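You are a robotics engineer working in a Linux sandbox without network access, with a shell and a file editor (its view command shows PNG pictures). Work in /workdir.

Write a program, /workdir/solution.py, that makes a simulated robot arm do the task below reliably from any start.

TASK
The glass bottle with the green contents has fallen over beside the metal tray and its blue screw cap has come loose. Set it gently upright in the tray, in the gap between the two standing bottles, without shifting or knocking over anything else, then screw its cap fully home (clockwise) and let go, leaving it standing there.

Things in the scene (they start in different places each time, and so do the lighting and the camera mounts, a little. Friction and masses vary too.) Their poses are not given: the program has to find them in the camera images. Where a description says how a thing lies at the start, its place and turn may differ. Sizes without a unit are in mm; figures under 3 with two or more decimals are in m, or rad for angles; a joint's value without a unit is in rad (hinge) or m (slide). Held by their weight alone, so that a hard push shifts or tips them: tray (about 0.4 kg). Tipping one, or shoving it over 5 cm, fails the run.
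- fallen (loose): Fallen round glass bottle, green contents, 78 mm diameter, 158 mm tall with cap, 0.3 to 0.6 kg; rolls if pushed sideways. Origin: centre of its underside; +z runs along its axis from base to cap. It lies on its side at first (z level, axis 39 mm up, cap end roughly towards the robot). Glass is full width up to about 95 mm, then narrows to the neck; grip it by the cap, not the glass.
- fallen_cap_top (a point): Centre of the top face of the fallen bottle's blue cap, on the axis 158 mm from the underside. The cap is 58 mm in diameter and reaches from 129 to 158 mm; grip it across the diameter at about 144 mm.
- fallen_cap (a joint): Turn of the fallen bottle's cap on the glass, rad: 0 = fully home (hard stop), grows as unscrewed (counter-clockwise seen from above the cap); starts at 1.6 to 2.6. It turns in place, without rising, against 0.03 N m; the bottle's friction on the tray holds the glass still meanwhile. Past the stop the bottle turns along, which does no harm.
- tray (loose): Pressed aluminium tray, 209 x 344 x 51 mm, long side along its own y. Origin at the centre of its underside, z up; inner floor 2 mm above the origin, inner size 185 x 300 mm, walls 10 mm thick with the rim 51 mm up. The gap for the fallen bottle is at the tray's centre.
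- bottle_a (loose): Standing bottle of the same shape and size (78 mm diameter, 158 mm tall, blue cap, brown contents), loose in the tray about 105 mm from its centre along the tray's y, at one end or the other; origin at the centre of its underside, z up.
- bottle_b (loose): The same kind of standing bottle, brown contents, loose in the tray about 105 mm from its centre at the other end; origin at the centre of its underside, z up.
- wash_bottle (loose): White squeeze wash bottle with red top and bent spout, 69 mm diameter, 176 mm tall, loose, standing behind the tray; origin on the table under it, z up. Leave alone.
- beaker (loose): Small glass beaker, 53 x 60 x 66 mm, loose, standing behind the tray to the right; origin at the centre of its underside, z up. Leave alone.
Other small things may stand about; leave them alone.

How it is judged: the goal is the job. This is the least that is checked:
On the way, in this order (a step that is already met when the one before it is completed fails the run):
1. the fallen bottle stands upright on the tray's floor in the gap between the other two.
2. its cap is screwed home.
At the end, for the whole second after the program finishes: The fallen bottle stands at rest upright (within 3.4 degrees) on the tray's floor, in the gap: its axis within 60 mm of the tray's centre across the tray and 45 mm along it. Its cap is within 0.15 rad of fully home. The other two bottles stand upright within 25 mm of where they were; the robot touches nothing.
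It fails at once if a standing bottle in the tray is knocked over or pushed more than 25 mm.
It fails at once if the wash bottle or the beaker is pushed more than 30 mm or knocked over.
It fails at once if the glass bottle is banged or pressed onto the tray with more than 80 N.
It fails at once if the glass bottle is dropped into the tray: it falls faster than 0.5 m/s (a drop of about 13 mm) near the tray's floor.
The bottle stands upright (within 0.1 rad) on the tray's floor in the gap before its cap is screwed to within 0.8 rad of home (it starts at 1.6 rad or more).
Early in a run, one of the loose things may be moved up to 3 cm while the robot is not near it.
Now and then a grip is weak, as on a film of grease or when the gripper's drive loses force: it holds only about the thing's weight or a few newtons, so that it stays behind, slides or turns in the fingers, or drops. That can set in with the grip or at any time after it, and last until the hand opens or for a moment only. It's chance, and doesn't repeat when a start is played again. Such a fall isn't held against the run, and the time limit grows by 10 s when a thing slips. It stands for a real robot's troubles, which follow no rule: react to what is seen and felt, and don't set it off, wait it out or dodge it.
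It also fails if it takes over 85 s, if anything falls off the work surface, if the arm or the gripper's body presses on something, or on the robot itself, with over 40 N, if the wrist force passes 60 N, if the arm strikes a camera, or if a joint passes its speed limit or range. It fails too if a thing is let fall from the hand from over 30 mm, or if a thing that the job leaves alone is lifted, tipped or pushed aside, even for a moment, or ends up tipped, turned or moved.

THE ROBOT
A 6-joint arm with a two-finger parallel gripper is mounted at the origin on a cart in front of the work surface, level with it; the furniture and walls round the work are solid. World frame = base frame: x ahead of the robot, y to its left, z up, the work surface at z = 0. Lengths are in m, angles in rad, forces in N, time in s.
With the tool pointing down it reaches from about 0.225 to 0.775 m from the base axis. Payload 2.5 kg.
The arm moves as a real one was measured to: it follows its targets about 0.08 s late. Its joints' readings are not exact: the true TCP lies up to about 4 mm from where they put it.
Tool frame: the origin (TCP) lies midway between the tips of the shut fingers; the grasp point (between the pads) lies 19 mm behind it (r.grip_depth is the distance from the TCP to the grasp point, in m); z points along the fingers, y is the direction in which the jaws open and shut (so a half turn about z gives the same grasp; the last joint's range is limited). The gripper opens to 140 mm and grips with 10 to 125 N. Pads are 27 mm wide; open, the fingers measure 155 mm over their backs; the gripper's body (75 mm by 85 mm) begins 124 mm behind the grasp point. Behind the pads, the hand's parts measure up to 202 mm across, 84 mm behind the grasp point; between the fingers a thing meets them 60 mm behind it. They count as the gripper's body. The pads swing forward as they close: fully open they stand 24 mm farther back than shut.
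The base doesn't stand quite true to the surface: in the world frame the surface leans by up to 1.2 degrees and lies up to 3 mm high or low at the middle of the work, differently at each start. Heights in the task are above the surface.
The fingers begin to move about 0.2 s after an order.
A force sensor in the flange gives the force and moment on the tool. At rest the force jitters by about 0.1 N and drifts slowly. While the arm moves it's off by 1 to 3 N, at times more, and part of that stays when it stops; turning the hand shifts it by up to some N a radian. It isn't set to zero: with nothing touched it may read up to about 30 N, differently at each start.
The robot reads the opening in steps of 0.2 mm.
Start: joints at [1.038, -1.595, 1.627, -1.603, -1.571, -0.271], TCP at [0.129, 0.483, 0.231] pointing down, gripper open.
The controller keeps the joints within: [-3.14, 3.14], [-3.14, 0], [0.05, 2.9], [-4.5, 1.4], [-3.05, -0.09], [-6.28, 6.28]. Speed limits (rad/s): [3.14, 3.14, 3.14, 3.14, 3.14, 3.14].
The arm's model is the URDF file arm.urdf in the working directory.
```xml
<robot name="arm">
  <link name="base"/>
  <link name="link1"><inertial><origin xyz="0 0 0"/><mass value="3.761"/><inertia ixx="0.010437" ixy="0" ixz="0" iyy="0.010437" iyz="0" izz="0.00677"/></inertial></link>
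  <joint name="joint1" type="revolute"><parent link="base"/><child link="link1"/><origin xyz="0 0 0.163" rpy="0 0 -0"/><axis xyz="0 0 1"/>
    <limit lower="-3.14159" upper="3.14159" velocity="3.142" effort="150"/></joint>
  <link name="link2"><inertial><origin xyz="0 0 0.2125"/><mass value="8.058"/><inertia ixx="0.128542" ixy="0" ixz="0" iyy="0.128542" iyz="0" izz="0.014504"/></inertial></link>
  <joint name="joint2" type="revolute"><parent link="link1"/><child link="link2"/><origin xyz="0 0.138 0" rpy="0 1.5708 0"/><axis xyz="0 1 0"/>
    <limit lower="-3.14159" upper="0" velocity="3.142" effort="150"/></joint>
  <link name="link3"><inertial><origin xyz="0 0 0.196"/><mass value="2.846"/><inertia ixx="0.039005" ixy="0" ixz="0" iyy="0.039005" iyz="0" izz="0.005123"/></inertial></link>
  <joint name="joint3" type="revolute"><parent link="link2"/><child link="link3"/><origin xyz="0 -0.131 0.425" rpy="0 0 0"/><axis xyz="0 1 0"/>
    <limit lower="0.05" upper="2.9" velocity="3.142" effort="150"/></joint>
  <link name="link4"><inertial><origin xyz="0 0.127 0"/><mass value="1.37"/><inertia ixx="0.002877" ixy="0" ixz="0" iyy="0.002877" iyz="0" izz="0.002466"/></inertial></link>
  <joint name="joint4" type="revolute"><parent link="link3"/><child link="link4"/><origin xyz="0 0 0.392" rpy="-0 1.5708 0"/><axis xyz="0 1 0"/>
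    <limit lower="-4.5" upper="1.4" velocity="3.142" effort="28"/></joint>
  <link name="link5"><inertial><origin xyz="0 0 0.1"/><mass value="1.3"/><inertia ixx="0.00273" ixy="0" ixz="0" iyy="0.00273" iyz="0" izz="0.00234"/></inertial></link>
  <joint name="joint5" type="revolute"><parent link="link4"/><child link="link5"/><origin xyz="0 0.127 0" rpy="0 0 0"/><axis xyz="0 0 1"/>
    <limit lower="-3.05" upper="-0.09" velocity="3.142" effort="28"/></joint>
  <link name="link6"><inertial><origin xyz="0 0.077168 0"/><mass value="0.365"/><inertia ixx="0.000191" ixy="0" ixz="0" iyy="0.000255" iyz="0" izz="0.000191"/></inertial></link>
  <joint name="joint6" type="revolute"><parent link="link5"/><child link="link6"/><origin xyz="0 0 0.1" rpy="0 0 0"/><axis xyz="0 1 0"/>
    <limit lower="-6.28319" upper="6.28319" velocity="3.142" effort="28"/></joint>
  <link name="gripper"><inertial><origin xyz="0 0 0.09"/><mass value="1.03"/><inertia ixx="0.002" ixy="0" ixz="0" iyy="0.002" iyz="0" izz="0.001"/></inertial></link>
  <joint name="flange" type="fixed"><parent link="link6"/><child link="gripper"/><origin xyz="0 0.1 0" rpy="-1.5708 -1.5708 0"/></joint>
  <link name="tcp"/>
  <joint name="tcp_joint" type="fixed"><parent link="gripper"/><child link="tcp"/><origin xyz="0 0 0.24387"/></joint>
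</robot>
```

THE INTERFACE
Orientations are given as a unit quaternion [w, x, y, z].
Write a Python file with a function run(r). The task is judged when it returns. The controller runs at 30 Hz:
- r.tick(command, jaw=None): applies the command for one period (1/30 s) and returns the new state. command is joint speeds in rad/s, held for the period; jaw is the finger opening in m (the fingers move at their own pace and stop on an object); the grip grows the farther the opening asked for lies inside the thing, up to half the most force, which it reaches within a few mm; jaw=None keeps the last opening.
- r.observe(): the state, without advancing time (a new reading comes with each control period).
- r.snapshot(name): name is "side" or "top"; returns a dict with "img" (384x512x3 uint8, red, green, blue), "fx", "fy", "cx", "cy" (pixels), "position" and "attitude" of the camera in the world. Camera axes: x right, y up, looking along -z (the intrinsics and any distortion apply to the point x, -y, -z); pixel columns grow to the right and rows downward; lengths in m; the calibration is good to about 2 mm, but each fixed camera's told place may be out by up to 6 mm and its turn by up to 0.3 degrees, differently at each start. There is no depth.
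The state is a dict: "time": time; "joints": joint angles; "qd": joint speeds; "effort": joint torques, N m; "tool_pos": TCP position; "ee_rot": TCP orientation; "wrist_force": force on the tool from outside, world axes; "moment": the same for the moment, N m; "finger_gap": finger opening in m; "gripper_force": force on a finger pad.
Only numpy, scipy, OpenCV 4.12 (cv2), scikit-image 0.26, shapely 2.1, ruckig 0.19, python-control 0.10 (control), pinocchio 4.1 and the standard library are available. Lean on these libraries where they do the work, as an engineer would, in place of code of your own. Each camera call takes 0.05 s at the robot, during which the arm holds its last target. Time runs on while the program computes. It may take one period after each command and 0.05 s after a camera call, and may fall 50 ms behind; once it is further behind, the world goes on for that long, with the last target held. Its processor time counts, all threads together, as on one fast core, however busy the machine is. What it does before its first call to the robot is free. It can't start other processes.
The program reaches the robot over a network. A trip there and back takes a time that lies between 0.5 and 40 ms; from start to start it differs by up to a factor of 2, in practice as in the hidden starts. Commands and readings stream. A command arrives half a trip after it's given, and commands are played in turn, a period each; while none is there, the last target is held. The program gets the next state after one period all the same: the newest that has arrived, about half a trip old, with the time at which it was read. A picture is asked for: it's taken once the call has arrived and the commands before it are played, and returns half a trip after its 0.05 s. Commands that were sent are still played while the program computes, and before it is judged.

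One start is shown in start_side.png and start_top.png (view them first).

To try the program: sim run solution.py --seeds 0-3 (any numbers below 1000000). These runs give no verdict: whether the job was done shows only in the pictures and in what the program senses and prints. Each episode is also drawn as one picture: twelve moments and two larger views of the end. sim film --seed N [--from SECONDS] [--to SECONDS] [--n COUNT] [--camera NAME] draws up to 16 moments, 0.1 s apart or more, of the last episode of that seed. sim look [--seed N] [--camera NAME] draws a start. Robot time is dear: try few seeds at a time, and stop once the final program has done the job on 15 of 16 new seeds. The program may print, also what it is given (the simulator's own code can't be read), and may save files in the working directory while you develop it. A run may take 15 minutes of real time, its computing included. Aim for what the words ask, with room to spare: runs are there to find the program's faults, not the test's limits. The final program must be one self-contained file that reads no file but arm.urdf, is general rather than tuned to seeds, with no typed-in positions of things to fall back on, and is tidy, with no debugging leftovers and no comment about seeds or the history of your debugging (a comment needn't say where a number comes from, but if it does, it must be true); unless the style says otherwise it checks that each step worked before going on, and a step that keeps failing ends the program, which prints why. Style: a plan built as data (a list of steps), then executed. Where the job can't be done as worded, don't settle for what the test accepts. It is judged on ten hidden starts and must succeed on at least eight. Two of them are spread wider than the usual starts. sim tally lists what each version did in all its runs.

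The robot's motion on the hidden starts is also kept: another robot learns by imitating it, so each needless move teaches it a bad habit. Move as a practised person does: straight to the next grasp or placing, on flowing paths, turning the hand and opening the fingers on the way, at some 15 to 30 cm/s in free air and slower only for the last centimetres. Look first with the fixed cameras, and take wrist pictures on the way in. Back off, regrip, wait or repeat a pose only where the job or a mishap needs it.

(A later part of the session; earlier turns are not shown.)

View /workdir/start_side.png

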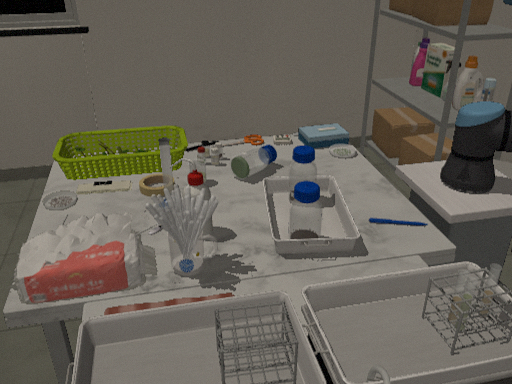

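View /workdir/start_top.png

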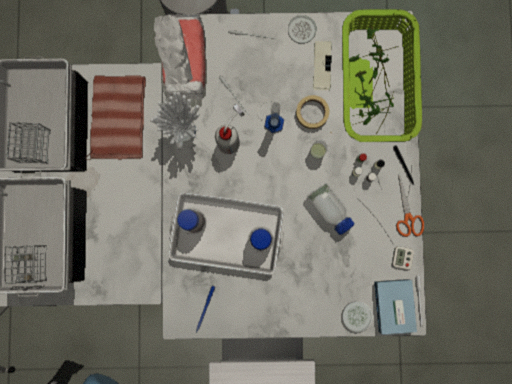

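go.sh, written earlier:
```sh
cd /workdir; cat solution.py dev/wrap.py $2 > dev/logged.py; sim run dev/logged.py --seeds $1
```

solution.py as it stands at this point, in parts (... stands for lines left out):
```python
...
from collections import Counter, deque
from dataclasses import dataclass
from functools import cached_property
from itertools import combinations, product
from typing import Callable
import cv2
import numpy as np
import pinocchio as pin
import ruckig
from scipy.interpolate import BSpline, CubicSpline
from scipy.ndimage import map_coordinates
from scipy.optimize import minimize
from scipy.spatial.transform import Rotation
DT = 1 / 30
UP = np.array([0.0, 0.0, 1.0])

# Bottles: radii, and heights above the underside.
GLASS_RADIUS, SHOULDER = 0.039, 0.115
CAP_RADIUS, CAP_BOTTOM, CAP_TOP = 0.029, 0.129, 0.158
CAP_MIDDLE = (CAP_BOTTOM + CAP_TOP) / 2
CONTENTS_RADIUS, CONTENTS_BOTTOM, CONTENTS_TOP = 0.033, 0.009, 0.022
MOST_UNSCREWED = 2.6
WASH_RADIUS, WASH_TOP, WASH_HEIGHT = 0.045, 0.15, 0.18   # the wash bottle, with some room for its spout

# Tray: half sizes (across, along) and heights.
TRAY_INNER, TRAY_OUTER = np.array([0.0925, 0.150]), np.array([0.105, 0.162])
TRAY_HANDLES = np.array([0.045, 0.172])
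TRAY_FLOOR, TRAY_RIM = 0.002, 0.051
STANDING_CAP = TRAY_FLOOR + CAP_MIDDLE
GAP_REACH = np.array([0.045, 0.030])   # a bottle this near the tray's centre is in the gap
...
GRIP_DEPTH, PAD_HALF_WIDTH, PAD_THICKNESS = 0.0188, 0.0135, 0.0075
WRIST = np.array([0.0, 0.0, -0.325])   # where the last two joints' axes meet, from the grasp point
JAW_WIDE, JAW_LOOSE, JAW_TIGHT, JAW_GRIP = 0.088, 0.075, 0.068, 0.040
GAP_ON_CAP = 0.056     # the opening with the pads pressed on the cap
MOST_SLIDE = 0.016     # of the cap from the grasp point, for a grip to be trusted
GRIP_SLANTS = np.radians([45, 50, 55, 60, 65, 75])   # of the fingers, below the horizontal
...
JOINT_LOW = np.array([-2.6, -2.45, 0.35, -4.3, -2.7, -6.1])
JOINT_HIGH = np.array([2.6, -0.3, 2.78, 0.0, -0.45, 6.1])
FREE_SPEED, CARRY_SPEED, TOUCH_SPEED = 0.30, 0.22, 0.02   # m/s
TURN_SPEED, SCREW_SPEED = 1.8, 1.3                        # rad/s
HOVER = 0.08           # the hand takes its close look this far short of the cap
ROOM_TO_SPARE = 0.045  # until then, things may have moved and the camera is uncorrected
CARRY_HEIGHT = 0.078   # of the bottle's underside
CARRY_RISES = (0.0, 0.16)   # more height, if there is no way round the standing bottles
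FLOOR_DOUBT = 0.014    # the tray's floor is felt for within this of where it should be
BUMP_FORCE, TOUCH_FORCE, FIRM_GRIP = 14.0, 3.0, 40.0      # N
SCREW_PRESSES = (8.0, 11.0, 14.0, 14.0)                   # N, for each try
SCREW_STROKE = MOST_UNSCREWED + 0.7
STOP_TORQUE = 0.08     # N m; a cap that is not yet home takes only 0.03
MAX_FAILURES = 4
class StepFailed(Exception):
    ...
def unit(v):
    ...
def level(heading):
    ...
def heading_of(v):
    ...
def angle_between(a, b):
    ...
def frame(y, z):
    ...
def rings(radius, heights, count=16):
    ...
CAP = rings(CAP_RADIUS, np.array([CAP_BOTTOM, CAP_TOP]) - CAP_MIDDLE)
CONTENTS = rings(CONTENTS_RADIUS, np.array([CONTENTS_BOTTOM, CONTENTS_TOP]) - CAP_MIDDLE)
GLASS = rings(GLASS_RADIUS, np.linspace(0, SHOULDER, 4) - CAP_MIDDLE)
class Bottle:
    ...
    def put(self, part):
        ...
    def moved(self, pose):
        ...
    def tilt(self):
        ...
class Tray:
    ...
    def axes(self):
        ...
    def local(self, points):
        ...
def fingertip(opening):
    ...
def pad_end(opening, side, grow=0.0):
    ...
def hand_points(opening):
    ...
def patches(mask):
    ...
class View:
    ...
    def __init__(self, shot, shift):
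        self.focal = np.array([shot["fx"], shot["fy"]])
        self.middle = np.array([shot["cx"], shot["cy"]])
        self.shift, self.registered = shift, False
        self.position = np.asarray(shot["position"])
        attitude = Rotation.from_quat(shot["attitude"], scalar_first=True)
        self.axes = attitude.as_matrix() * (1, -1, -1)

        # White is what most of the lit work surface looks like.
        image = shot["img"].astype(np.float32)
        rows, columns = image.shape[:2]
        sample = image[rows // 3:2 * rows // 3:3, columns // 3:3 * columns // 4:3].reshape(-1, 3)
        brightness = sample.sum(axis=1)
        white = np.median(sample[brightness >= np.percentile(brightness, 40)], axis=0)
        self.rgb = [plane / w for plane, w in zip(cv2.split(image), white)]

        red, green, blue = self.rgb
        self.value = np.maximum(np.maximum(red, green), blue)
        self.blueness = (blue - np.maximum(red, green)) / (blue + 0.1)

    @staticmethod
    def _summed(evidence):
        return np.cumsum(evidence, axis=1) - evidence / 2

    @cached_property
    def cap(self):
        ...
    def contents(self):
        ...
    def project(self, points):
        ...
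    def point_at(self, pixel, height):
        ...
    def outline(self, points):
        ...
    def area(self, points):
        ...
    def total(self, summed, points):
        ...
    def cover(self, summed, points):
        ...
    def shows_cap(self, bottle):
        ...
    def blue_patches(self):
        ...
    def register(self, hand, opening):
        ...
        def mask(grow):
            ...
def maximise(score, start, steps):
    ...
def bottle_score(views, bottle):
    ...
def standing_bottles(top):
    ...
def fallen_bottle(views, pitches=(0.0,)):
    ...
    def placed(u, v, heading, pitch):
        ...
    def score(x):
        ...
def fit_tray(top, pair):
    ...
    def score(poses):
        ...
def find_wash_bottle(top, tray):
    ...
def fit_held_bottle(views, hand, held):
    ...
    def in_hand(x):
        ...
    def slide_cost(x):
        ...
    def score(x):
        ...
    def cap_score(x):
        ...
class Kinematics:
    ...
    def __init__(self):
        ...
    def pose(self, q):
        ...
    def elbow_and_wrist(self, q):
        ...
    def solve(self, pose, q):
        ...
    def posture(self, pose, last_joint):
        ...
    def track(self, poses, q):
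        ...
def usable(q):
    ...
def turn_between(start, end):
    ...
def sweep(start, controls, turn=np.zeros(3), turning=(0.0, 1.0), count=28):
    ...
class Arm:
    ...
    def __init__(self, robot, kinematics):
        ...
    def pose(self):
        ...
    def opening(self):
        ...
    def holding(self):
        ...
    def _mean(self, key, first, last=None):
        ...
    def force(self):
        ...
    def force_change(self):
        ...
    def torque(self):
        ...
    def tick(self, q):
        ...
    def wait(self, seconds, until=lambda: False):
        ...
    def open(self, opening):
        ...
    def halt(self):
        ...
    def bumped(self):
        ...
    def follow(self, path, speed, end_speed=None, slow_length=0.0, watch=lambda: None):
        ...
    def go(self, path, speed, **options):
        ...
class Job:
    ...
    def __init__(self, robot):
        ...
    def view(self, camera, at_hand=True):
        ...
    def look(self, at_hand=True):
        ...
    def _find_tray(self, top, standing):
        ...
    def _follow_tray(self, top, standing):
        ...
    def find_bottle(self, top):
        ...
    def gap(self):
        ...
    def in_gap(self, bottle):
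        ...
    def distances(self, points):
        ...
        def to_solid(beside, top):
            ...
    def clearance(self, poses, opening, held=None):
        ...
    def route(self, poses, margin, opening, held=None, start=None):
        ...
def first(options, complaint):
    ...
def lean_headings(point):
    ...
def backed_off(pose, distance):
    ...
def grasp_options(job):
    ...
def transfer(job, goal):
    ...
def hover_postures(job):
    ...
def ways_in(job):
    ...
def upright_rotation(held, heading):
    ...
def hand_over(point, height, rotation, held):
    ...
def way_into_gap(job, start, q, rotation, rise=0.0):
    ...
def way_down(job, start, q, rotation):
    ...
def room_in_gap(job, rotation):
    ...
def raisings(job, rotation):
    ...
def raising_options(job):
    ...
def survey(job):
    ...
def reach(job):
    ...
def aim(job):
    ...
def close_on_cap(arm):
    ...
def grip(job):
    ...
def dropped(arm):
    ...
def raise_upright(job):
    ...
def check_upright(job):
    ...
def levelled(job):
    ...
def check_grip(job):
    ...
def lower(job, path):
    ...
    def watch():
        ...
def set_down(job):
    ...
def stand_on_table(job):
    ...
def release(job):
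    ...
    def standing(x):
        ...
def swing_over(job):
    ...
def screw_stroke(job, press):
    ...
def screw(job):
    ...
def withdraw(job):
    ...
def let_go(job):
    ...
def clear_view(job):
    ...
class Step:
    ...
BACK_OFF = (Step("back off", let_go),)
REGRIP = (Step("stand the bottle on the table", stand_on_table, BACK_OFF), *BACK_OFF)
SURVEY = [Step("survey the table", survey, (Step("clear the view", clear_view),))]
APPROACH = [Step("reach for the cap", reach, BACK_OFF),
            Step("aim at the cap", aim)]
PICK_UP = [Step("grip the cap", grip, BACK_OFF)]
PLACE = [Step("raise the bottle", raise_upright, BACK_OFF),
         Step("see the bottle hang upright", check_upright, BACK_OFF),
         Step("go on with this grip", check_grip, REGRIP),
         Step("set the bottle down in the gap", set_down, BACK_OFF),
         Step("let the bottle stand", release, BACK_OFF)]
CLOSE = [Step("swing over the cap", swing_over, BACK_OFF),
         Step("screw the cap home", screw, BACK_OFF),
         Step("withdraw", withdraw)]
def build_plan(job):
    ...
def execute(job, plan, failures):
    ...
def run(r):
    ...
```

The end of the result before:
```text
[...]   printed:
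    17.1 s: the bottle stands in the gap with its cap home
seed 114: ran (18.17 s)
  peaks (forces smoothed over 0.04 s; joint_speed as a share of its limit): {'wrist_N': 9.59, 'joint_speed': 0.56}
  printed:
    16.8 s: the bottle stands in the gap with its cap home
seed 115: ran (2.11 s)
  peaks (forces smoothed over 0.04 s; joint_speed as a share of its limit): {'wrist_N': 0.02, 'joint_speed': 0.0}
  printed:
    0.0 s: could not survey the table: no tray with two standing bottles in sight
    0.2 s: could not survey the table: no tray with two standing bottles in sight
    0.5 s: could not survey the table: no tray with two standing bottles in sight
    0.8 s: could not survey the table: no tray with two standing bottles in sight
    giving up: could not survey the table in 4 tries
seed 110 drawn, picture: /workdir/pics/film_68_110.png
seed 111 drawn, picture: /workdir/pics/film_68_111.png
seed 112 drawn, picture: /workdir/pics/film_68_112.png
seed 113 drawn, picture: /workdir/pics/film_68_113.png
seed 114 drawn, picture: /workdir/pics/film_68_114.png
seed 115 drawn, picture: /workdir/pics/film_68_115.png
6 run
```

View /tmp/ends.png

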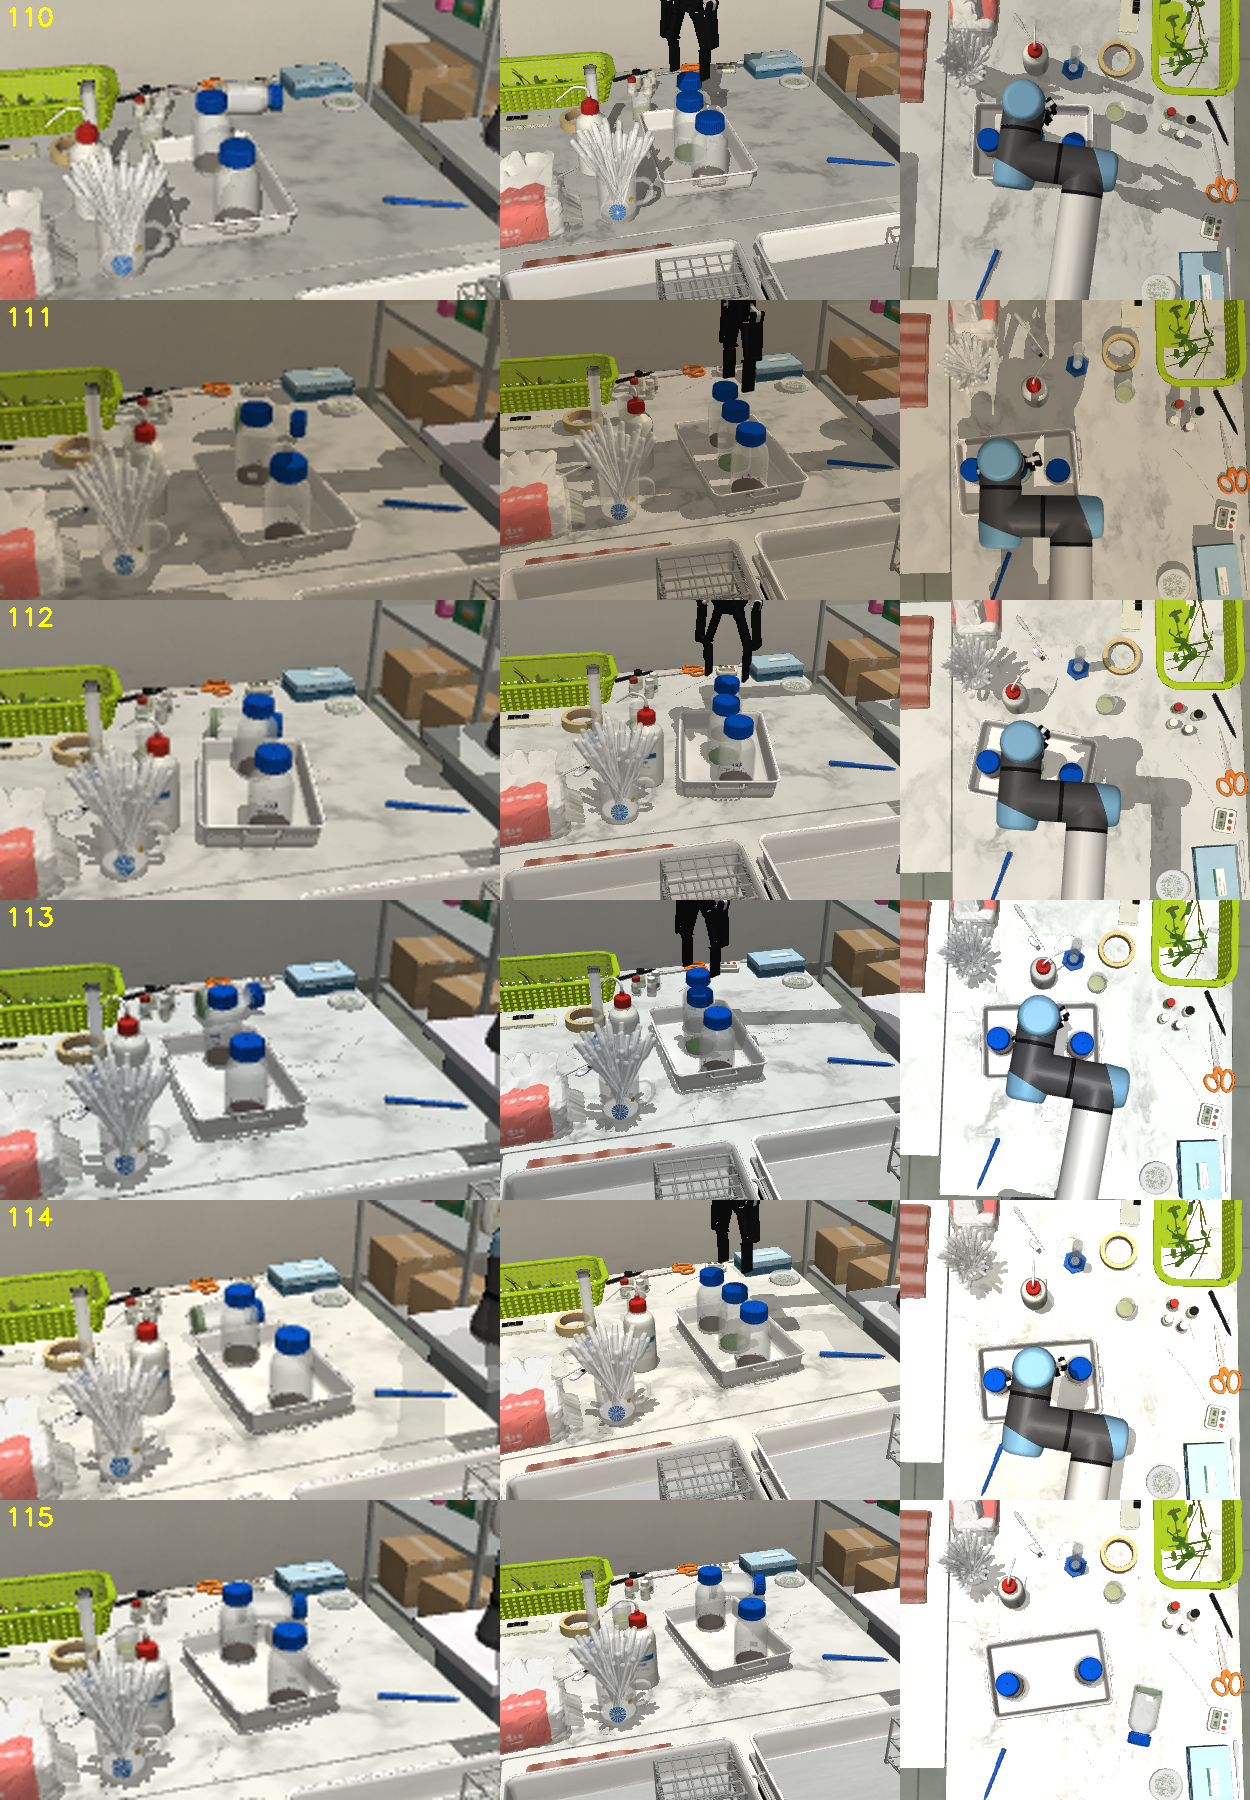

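```bash
cd /workdir && ls dev data | head -150; cat dev/go.sh; cat > dev/snap.py <<'E'
import pickle, time
def run(r):
    s={c:r.snapshot(c) for c in ("top","side")}
    pickle.dump(s,open(f"data/snap_{time.time():.3f}.pkl","wb"))
E
sim run dev/snap.py --seeds 115 | tail -5; ls data/snap_*; sim look --help | head -20
```

```text
data:
exp1.pkl
g1799219899022251923.pkl
g1799219900121640305.pkl
g1799220123959319415.pkl
g1799220123992739346.pkl
g1799220124186249548.pkl
g1799220124710943922.pkl
g1799220129435527033.pkl
g1799220130836373323.pkl
g1799220131794009047.pkl
g1799220132436919121.pkl
g1799220134462933285.pkl
g1799220136695460618.pkl
g1799220136900965928.pkl
g1799220138587120264.pkl
g1799220139618174720.pkl
g1799220141878012250.pkl
g1799220143469898039.pkl
g1799220143762052488.pkl
g1799220145276978627.pkl
g1799220146528216098.pkl
r1799220956085922034.pkl
r1799221083747233860.pkl
r1799221085551068050.pkl
r1799221097437097456.pkl
r1799221777062865039.pkl
r1799221777822749341.pkl
r1799221777950265252.pkl
r1799221782575380014.pkl
r1799221831513552583.pkl
r1799221836904200166.pkl
r1799221992325066699.pkl
r1799222000973900358.pkl
r1799222020500739796.pkl
r1799222167238949470.pkl
r1799222167653839304.pkl
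r1799222258447159655.pkl
r1799222268750055351.pkl
r1799222620665438369.pkl
r1799222629578446523.pkl
r1799222740135182162.pkl
r1799222832481582012.pkl
r1799222900985334540.pkl
r1799222965405837589.pkl
r1799223055364302643.pkl
r1799223247310027371.pkl
r1799223299071240998.pkl
r1799223392945730884.pkl
r1799223484062382118.pkl
r1799223526755678848.pkl
r1799223608901718573.pkl
r1799223666394715952.pkl

dev:
base.py
col.py
dbg.py
dbg2.py
dbg3.py
ends.py
exp1.py
exp1_body.py
go.sh
grab.py
h1.py
h_common.py
h_short.py
logged.py
m2.py
mc.py
plot.py
st.py
t1.py
t10.py
t2.py
t3.py
t4.py
t5.py
t6.py
t7.py
t8.py
t9.py
v1.py
view.py
wrap.py
cd /workdir; cat solution.py dev/wrap.py $2 > dev/logged.py; sim run dev/logged.py --seeds $1
seed 115: ran (1.4 s)
  peaks (forces smoothed over 0.04 s; joint_speed as a share of its limit): {'wrist_N': 0.02, 'joint_speed': 0.0}
1 run
data/snap_1799224027.497.pkl
usage: sim look [-h] [--seed SEED] [--camera CAMERA]

options:
  -h, --help       show this help message and exit
  --seed SEED
  --camera CAMERA
```

```bash
cd /workdir && cat dev/wrap.py dev/t9.py dev/t10.py | head -120; cat > dev/t11.py <<'E'
import sys,pickle,glob; sys.path.insert(0,'.')
from solution import *
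import solution as S
s=pickle.load(open(glob.glob('data/snap_*')[0],'rb'))
top=View(s['top'],np.zeros(2))
for pixel,area in top.blue_patches():
    b=Bottle(top.point_at(pixel,STANDING_CAP),UP); cap=b.put(CAP)
    print(pixel.round(),area,round(area/top.area(cap),2),round(top.cover(top.cap,cap),2),b.cap.round(3))
st=standing_bottles(top); print(len(st))
for p in combinations(st,2): print(np.linalg.norm(p[0].cap-p[1].cap), fit_tray(top,p))
cv2.imwrite('/tmp/a.png',cv2.resize(s['top']['img'][100:330,140:420,::-1],None,fx=4,fy=4,interpolation=cv2.INTER_NEAREST))
E
python dev/t11.py
```

View /tmp/a.png

```text

# ---- dev logging
import pickle as _pk, time as _tm, os as _os
_run=run
class _R:
    def __init__(s,r): s.r=r;s.log=[];s.pics=[];s.tag='';s.hook=None
    def observe(s): return s.r.observe()
    def tick(s,c,jaw=None):
        if s.hook: jaw=s.hook(s,jaw)
        st=s.r.tick(c,jaw=jaw);s.log.append(dict(st,cmd=np.array(c),jaw=jaw,tag=s.tag));return st
    def snapshot(s,n):
        d=s.r.snapshot(n);s.pics.append(dict(d,name=n,tag=s.tag,s=s.r.observe(),n=len(s.log)));return d
def run(r):
    R=_R(r);notes=[]
    R.hook=globals().get('HOOK')
    np.set_printoptions(precision=4,suppress=True,linewidth=200)
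    def wrap(st):
        def act(job):
            R.tag=st.name
            try: st.act(job)
            finally:
                b=job.held.moved(job.arm.pose) if job.held else job.bottle
                notes.append(dict(name=st.name,n=len(R.log),npic=len(R.pics),b=b and (b.cap.copy(),b.axis.copy()),shifts=dict(job.shifts),tray=job.tray and (job.tray.centre,job.tray.heading)))
                print(f"{job.arm.state['time']:5.1f} {st.name[:18]:18s}",b and b.cap,b and round(np.degrees(b.tilt),1),job.held and job.held.cap*1000,'gap',round(job.arm.opening*1000,1),job.shifts['top'],job.shifts['side'])
                R.tag='after '+st.name
        return Step(st.name,act,st.remedy)
    for L in (SURVEY,APPROACH,PICK_UP,PLACE,CLOSE): L[:]=[wrap(s) for s in L]
    try:_run(R)
    finally:
        R.tag='end';R.snapshot('top');R.snapshot('side')
        f=f'data/r{_tm.time_ns()}.pkl';print(f);_pk.dump((R.log,R.pics,notes),open(f,'wb'))
exec(open('dev/t3.py').read().split('for f in')[0])
for f in sorted(glob.glob('data/g*')):
    d=pickle.load(open(f,'rb'));j=Job(Fake(d));survey(j);v=j.view('top',False);r,g,b=v.rgb
    print(j.wash_bottle,[(v.point_at(p,.15)[:2],a) for p,a in patches((r>2.5*np.maximum(g,b))&(r>.35))])
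import sys;sys.path.insert(0,'.')
from solution import *
import pickle,glob
np.set_printoptions(precision=0,suppress=True,linewidth=220)
for f in sorted(glob.glob('data/r*'))[4:]:
    log,pics,notes=pickle.load(open(f,'rb'));v=View(pics[0],np.zeros(2));S=standing_bottles(v);T=fit_tray(v,S);o=[]
    for d in pics[1:]:
        if d['name']=='top':
            t=fit_tray(View(d,np.zeros(2)),S);o.append('-' if t is None else f"{np.linalg.norm(t.centre-T.centre)*1000:.0f}/{np.degrees(abs(t.heading-T.heading)):.0f}")
    print(*o)
[281. 128.] 170 0.48 -0.05 [ 0.841 -0.045  0.145]
[295. 218.] 338 0.98 0.9 [ 0.583 -0.082  0.145]
[222. 232.] 313 0.91 0.56 [0.546 0.124 0.145]
[339. 280.] 184 0.49 -0.03 [ 0.411 -0.202  0.145]
[211. 308.] 119 0.32 -0.69 [0.334 0.152 0.145]
1
```

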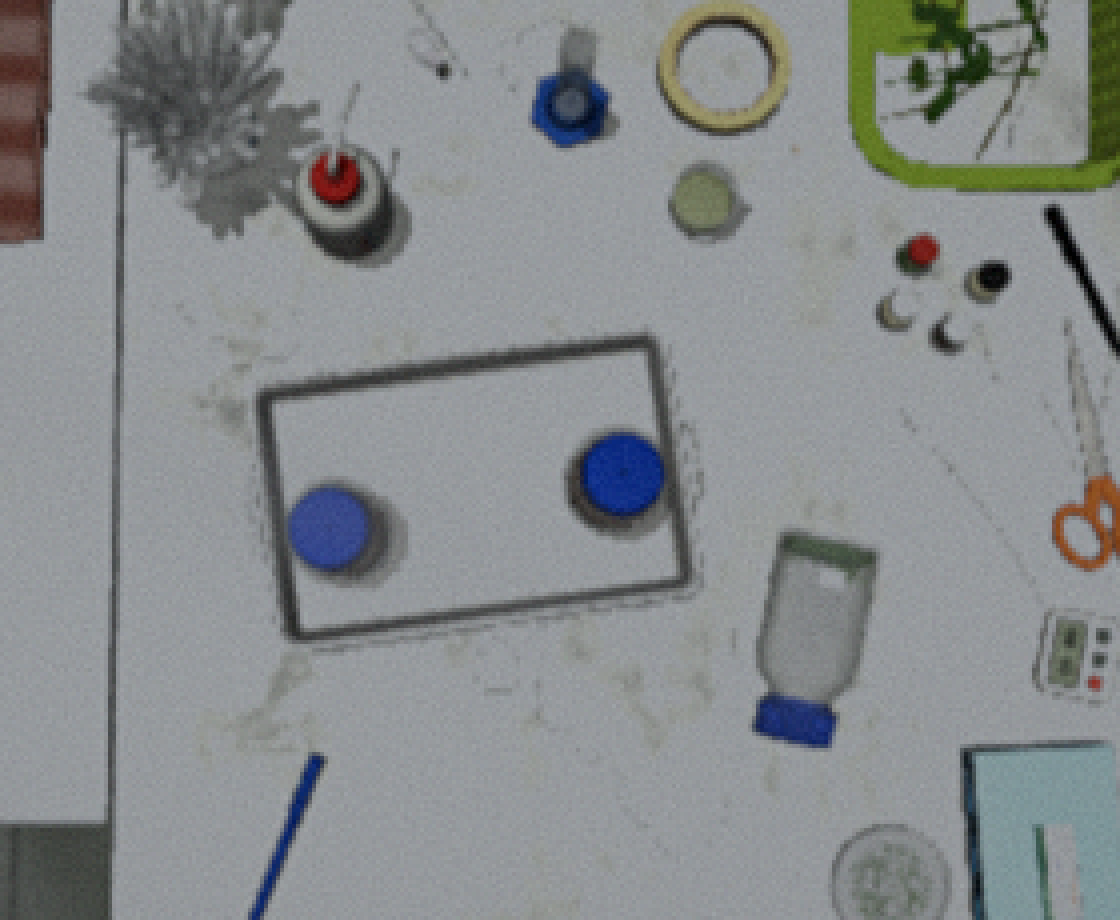

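```bash
cd /workdir && sim look --seed 115 --camera top; cat > dev/t12.py <<'E'
import sys,pickle,glob; sys.path.insert(0,'.')
from solution import *
np.set_printoptions(precision=2,suppress=True,linewidth=200)
shots=[]
for f in sorted(glob.glob('data/g*'))+sorted(glob.glob('data/snap*')):
    d=pickle.load(open(f,'rb'))
    shots.append(d['top'] if isinstance(d,dict) and 'top' in d else d)
for s in shots:
    v=View(s,np.zeros(2)); o=[]
    for p,a in patches(v.blueness>0.2):
        if a>160:
            x,y=p.round().astype(int); sl=np.s_[y-3:y+4,x-3:x+4]
            w=v.point_at(p,.1)
            if w[0]<0.75 and abs(w[1])<.4: o.append(f"{np.array([np.median(c[sl]) for c in v.rgb])} {np.median(v.blueness[sl]):.2f}")
    print(*o,sep=' | ')
E
python dev/t12.py; cat dev/grab.py; sed -n 1,15p dev/t3.py
```

```text
picture: /workdir/pics/look_25.png
[0.08 0.28 0.81] 0.58 | [0.08 0.27 0.8 ] 0.59 | [0.08 0.22 0.64] 0.56
[0.08 0.27 0.77] 0.58 | [0.07 0.26 0.77] 0.59 | [0.07 0.21 0.63] 0.57
[0.08 0.29 0.84] 0.59 | [0.1  0.29 0.84] 0.59 | [0.06 0.2  0.6 ] 0.56
[0.1  0.3  0.87] 0.58 | [0.1  0.3  0.87] 0.58 | [0.07 0.24 0.66] 0.56
[0.1  0.31 0.82] 0.56 | [0.1  0.31 0.84] 0.56 | [0.06 0.21 0.6 ] 0.55
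[0.08 0.27 0.79] 0.58 | [0.08 0.27 0.78] 0.58 | [0.06 0.22 0.65] 0.57
[0.23 0.38 0.9 ] 0.52 | [0.25 0.38 0.91] 0.52 | [0.24 0.33 0.7 ] 0.46
[0.07 0.26 0.81] 0.59 | [0.07 0.27 0.81] 0.59 | [0.04 0.2  0.6 ] 0.57
[0.1  0.31 0.83] 0.56 | [0.1  0.3  0.82] 0.56 | [0.07 0.23 0.62] 0.54
[0.09 0.28 0.82] 0.58 | [0.08 0.28 0.82] 0.58 | [0.05 0.21 0.62] 0.56
[0.23 0.34 0.79] 0.50 | [0.24 0.36 0.82] 0.49 | [0.2  0.3  0.66] 0.47
[0.08 0.27 0.81] 0.59 | [0.09 0.28 0.84] 0.59 | [0.06 0.21 0.6 ] 0.56
[0.08 0.27 0.78] 0.58 | [0.08 0.27 0.79] 0.59 | [0.07 0.23 0.68] 0.57 | [0.46 0.47 0.69] 0.15
[0.24 0.37 0.85] 0.51 | [0.23 0.35 0.81] 0.50 | [0.22 0.29 0.66] 0.47
[0.08 0.27 0.8 ] 0.59 | [0.08 0.26 0.76] 0.58 | [0.06 0.22 0.64] 0.57
[0.09 0.29 0.83] 0.58 | [0.09 0.29 0.83] 0.59 | [0.06 0.22 0.62] 0.56
[0.25 0.39 0.89] 0.50 | [0.25 0.4  0.93] 0.51 | [0.25 0.35 0.71] 0.44
[0.22 0.35 0.82] 0.51 | [0.23 0.35 0.8 ] 0.50 | [0.21 0.29 0.63] 0.46
[0.08 0.27 0.81] 0.59 | [0.06 0.22 0.63] 0.56 | [0.08 0.28 0.81] 0.59
[0.24 0.36 0.82] 0.50 | [0.18 0.34 0.85] 0.54 | [0.05 0.2  0.61] 0.56
[0.09 0.28 0.83] 0.58 | [0.37 0.47 0.88] 0.41 | [0.19 0.3  0.68] 0.49
import pickle, time, numpy as np, os
def run(r):
    s=r.observe()
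    d={n:r.snapshot(n) for n in ('top','side')}
    d['s']=s
    k=len([f for f in os.listdir('data') if f.startswith('g')])
    pickle.dump(d,open(f'data/g{time.time_ns()}.pkl','wb'))
import sys;sys.path.insert(0,'.')
from solution import *
import pickle,glob,time
np.set_printoptions(precision=2,suppress=True,linewidth=200)
class Fake:
    def __init__(s,d):s.d=d;s.q=d['s']['joints'].copy()
    def observe(s):return dict(s.d['s'],joints=s.q.copy())
    def snapshot(s,n):return s.d[n]
for f in sorted(glob.glob('data/g*')):
    d=pickle.load(open(f,'rb'));j=Job(Fake(d));survey(j);t=time.time()
    try:
        g,q,o=next(grasp_options(j));p=first((transfer(j,x) for x in hover_postures(j)),"reach");j.arm.target=p[-1];pi,o=first(ways_in(j),"in");t1=time.time()
        zmax=max(j.kinematics.pose(x).translation[2] for x in p)
        j.arm.target=q;j.held=j.bottle.moved(g.inverse());p2=first(raising_options(j),'x');t2=time.time()
        S=j.kinematics.pose(p2[-1]);p3=way_into_gap(j,S,p2[-1],S.rotation)
```

View /workdir/pics/look_25.png

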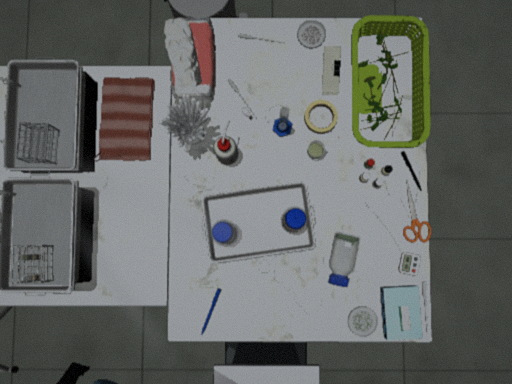

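```bash
cd /workdir && mkdir -p looks && time (for s in $(seq 1000 1009); do f=$(sim look --seed $s --camera top | awk '{print $2}'); mv $f looks/top_$s.png; done); ls looks; nproc
```

```text
top_1000.png
top_1001.png
top_1002.png
top_1003.png
top_1004.png
top_1005.png
top_1006.png
top_1007.png
top_1008.png
top_1009.png
4

real	0m43.074s
user	0m0.542s
sys	0m0.182s
```

```bash
cd /workdir && time (for s in $(seq 1010 1159); do f=$(sim look --seed $s --camera top | awk '{print $2}'); mv $f looks/top_$s.png; done); ls looks | wc -l
cat > dev/t13.py <<'E'
import sys,pickle,glob; sys.path.insert(0,'.')
from solution import *
np.set_printoptions(precision=2,suppress=True,linewidth=200)
nom=pickle.load(open(glob.glob('data/snap_*')[0],'rb'))['top']
bad=0
for f in sorted(glob.glob('looks/top_*')):
    v=View(dict(nom,img=cv2.imread(f)[...,::-1]),np.zeros(2))
    st=standing_bottles(v); pairs=[p for p in combinations(st,2) if .15<np.linalg.norm(p[0].cap-p[1].cap)<.27]
    T=fit_tray(v,pairs[0]) if pairs else None
    b=fallen_bottle([v])
    W=T and find_wash_bottle(v,T)
    cov=[v.cover(v.cap,x.put(CAP)) for x in st]; ar=[]
    fc=b and (v.cover(v.cap,b.put(CAP)),v.cover(v.contents,b.put(CONTENTS)))
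    if len(st)!=2 or T is None or b is None or W is None or min(cov)<.75 or fc[0]<.52 or fc[1]<.4:
        print(f,len(st),np.array(cov),T is not None,W is not None,fc and np.array(fc))
        bad+= len(st)!=2 or T is None or b is None
print(bad)
E
python dev/t13.py
```

```text
160
looks/top_1001.png 2 [0.77 0.74] True True [0.49 0.61]
looks/top_1007.png 2 [0.89 0.93] True True None
looks/top_1010.png 2 [0.83 0.78] True True [0.49 0.64]
looks/top_1016.png 2 [0.79 0.73] True True [0.53 0.61]
looks/top_1018.png 2 [0.88 0.89] True True None
looks/top_1019.png 2 [0.81 0.78] True True None
looks/top_1022.png 2 [0.74 0.88] False False [0.6 0.8]
looks/top_1027.png 2 [0.75 0.83] True True [0.43 0.68]
looks/top_1030.png 2 [0.86 0.88] True True None
looks/top_1031.png 1 [0.79] False False None
looks/top_1035.png 2 [0.76 0.74] True True [0.51 0.49]
looks/top_1037.png 2 [0.87 0.88] False False [0.77 0.84]
looks/top_1040.png 2 [0.84 0.78] True True [0.51 0.66]
looks/top_1041.png 2 [0.77 0.73] True True [0.5  0.55]
looks/top_1053.png 2 [0.85 0.92] True False [0.73 0.78]
looks/top_1056.png 2 [0.86 0.88] True True [0.46 0.62]
looks/top_1070.png 2 [0.76 0.75] True True [0.47 0.65]
looks/top_1075.png 2 [0.74 0.76] True True None
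looks/top_1077.png 2 [0.79 0.78] True True [0.49 0.72]
looks/top_1080.png 2 [0.77 0.81] True True [0.7  0.39]
looks/top_1081.png 1 [0.78] False False [0.74 0.76]
looks/top_1088.png 2 [0.71 0.82] True True None
looks/top_1091.png 2 [0.8  0.82] True True [0.5  0.45]
looks/top_1098.png 2 [0.77 0.71] True False [0.47 0.74]
looks/top_1151.png 2 [0.77 0.75] True True [0.47 0.66]
10

real	9m13.838s
user	0m7.020s
sys	0m1.913s
```

```bash
cd /workdir && cat > dev/mont.py <<'E'
import sys,cv2,numpy as np
t=[]
for s in sys.argv[1:]:
    im=cv2.resize(cv2.imread(f'looks/top_{s}.png')[150:330,170:420],None,fx=2,fy=2,interpolation=cv2.INTER_CUBIC);cv2.putText(im,s,(5,25),0,.8,(0,255,255),2);t.append(im)
while len(t)%3:t.append(t[0]*0)
cv2.imwrite('/tmp/a.png',np.vstack([np.hstack(t[i:i+3]) for i in range(0,len(t),3)]))
E
python dev/mont.py 1007 1018 1019 1022 1030 1031 1037 1075 1081 1088 1080 1091
```

View /tmp/a.png

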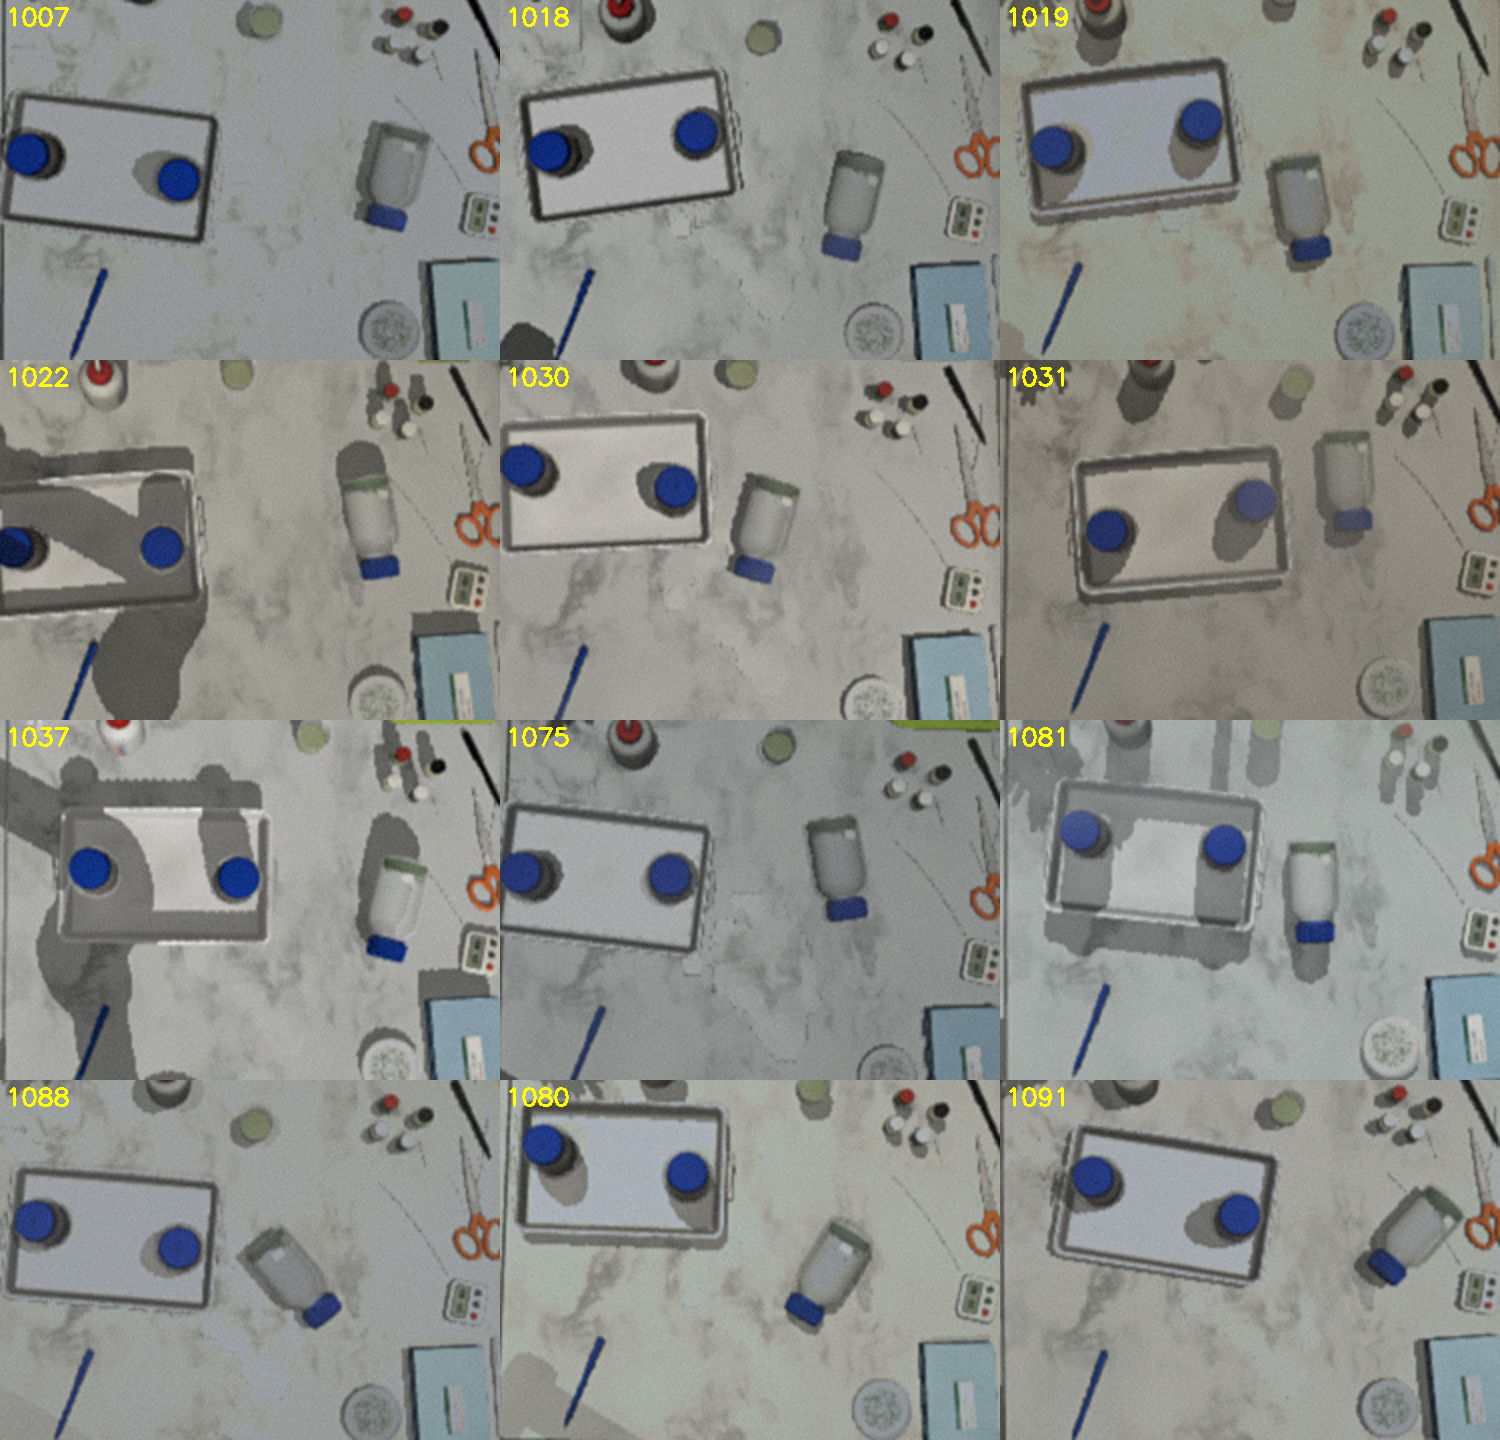

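```bash
cd /workdir && cp solution.py dev/sol_v1.py && python - <<'E'
s=open('solution.py').read()
old="""        self.blueness = (blue - np.maximum(red, green)) / (blue + 0.1)
"""
new="""        blueness = (blue - np.maximum(red, green)) / (blue + 0.1)

        # Glare pales a cap but keeps its hue, so blue of that hue is brought back to full depth.
        of_cap_hue = np.where(blue - green > 1.8 * (green - red), blueness, 0)
        deepest = cv2.dilate(cv2.blur(of_cap_hue, (3, 3)), np.ones((7, 7), np.uint8))
        self.blueness = blueness * FULL_BLUE / np.where(deepest > 0.2, np.minimum(deepest, FULL_BLUE), FULL_BLUE)
"""
assert old in s
s=s.replace(old,new).replace("MOST_UNSCREWED = 2.6\n","MOST_UNSCREWED = 2.6\nFULL_BLUE = 0.57       # a cap's blueness in a picture without glare\n")
open('solution.py','w').write(s)
E
python dev/t13.py
cat > dev/t14.py <<'E'
import sys,pickle,glob; sys.path.insert(0,'.')
from solution import *
np.set_printoptions(precision=2,suppress=True,linewidth=200)
nom=pickle.load(open(glob.glob('data/snap_*')[0],'rb'))['top']
rows=[];other=[]
for f in sorted(glob.glob('looks/top_*')):
    top=View(dict(nom,img=cv2.imread(f)[...,::-1]),np.zeros(2))
    r,g,b=top.rgb; raw=cv2.blur((b-np.maximum(r,g))/(b+.1),(5,5))
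    placed=lambda u,v,h:Bottle(top.point_at(np.array([u,v]),.039),level(h))
    score=lambda x:bottle_score([top],placed(*x))
    for pixel,area in top.blue_patches():
        cap=placed(*pixel,0).put(CAP)
        guess=max(((*pixel,h) for h in np.radians(np.arange(0,360,15))),key=score)
        fit=maximise(score,guess,(.7,.7,.06));B=placed(*fit)
        x,y=pixel.round().astype(int)
        row=[int(f[-8:-4]),*B.cap[:2],area/top.area(cap),top.cover(top.cap,cap),top.cover(top.contents,placed(*guess).put(CONTENTS)),top.cover(top.cap,B.put(CAP)),top.cover(top.contents,B.put(CONTENTS)),raw[y,x]]
        (rows if B.cap[1]<-.13 and .3<B.cap[0]<.7 and B.cap[1]>-.42 and row[3]<1.3 else other).append(row)
rows=np.array(rows);other=np.array(other)
print(len(rows));print(np.percentile(rows,[0,2,10,50,100],axis=0))
print(rows[np.argsort(rows[:,7])[:8]]);print(rows[np.argsort(rows[:,6])[:5]])
o=other[(other[:,3]>.5)&(other[:,3]<1.4)];print(len(o),len(other));print(o[np.argsort(-o[:,7])[:8]]);print(o[np.argsort(-o[:,6])[:8]])
o=other[other[:,3]>1.4];print(o[np.argsort(o[:,8])[:8]])
E
python dev/t14.py
```

```text
looks/top_1007.png 2 [0.89 0.93] True True [0.78 0.34]
looks/top_1019.png 2 [0.88 0.85] True True None
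looks/top_1022.png 2 [0.89 0.79] False False [0.72 0.8 ]
looks/top_1037.png 2 [0.87 0.88] False False [0.78 0.84]
looks/top_1053.png 2 [0.88 0.92] True False [0.73 0.78]
looks/top_1080.png 2 [0.8  0.83] True True [0.8  0.39]
looks/top_1081.png 2 [0.8  0.86] True False [0.82 0.76]
looks/top_1098.png 2 [0.85 0.84] True False [0.73 0.74]
3
150
[[1000.      0.35   -0.35    0.87    0.32   -0.16    0.6    -0.03    0.23]
 [1002.98    0.37   -0.33    0.89    0.38    0.32    0.64    0.43    0.41]
 [1016.8     0.4    -0.29    0.91    0.5     0.43    0.71    0.57    0.43]
 [1079.5     0.46   -0.24    0.96    0.71    0.63    0.79    0.77    0.56]
 [1159.      0.57   -0.13    1.13    0.88    0.86    1.      0.9     0.59]]
[[1019.      0.42   -0.18    0.96    0.78   -0.16    0.78   -0.03    0.42]
 [1007.      0.47   -0.29    0.95    0.71    0.34    0.78    0.34    0.39]
 [1080.      0.45   -0.17    0.94    0.52    0.33    0.8     0.39    0.48]
 [1031.      0.55   -0.24    0.89    0.7     0.37    0.75    0.43    0.23]
 [1091.      0.51   -0.29    1.02    0.49    0.38    0.69    0.45    0.44]
 [1014.      0.4    -0.25    0.9     0.75    0.6     1.      0.45    0.57]
 [1075.      0.51   -0.23    1.      0.81    0.31    0.8     0.47    0.41]
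 [1003.      0.46   -0.26    0.94    0.71    0.45    0.72    0.48    0.57]]
[[1121.      0.52   -0.31    0.98    0.38    0.83    0.6     0.85    0.56]
 [1068.      0.43   -0.31    0.95    0.48    0.48    0.61    0.7     0.56]
 [1069.      0.44   -0.2     0.89    0.5     0.64    0.63    0.72    0.51]
 [1088.      0.45   -0.19    0.95    0.44    0.4     0.64    0.57    0.42]
 [1102.      0.35   -0.26    0.87    0.69    0.6     0.65    0.88    0.57]]
329 649
[[1063.      0.48   -0.1     1.02    0.59    0.85    0.84    0.86    0.56]
 [1049.      0.44   -0.13    0.95    0.84    0.82    0.85    0.82    0.58]
 [1030.      0.48   -0.09    0.99    0.7     0.8     0.83    0.82    0.35]
 [1008.      0.47   -0.11    0.95    0.62    0.62    0.83    0.81    0.56]
 [1123.      0.59   -0.11    0.97    0.49    0.62    0.77    0.81    0.56]
 [1072.      0.31    0.17    0.63   -0.66    0.74   -0.66    0.77    0.29]
 [1153.      0.53   -0.12    0.99    0.72    0.71    0.83    0.75    0.57]
 [1089.      0.48   -0.11    1.02    0.6     0.71    0.84    0.74    0.57]]
[[1049.      0.44   -0.13    0.95    0.84    0.82    0.85    0.82    0.58]
 [1063.      0.48   -0.1     1.02    0.59    0.85    0.84    0.86    0.56]
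 [1089.      0.48   -0.11    1.02    0.6     0.71    0.84    0.74    0.57]
 [1008.      0.47   -0.11    0.95    0.62    0.62    0.83    0.81    0.56]
 [1030.      0.48   -0.09    0.99    0.7     0.8     0.83    0.82    0.35]
 [1153.      0.53   -0.12    0.99    0.72    0.71    0.83    0.75    0.57]
 [1143.      0.45   -0.1     0.94    0.62    0.6     0.81    0.72    0.57]
 [1016.      0.56   -0.12    0.95    0.64    0.53    0.8     0.61    0.41]]
[[1031.      0.58   -0.1     1.59    0.94   -0.5     0.94   -0.49    0.29]
 [1081.      0.63    0.17    1.57    0.94   -0.5     0.94   -0.5     0.37]
 [1098.      0.68   -0.12    1.61    0.96   -0.5     0.97   -0.5     0.45]
 [1077.      0.71    0.01    1.6     0.97   -0.5     1.03   -0.5     0.46]
 [1075.      0.56    0.03    1.68    0.96   -0.45    0.97   -0.45    0.46]
 [1016.      0.61    0.26    1.66    0.96   -0.48    0.96   -0.48    0.46]
 [1088.      0.54    0.02    1.71    0.95   -0.1     0.96   -0.06    0.46]
 [1016.      0.63    0.03    1.6     0.96   -0.1     0.97   -0.1     0.46]]
```

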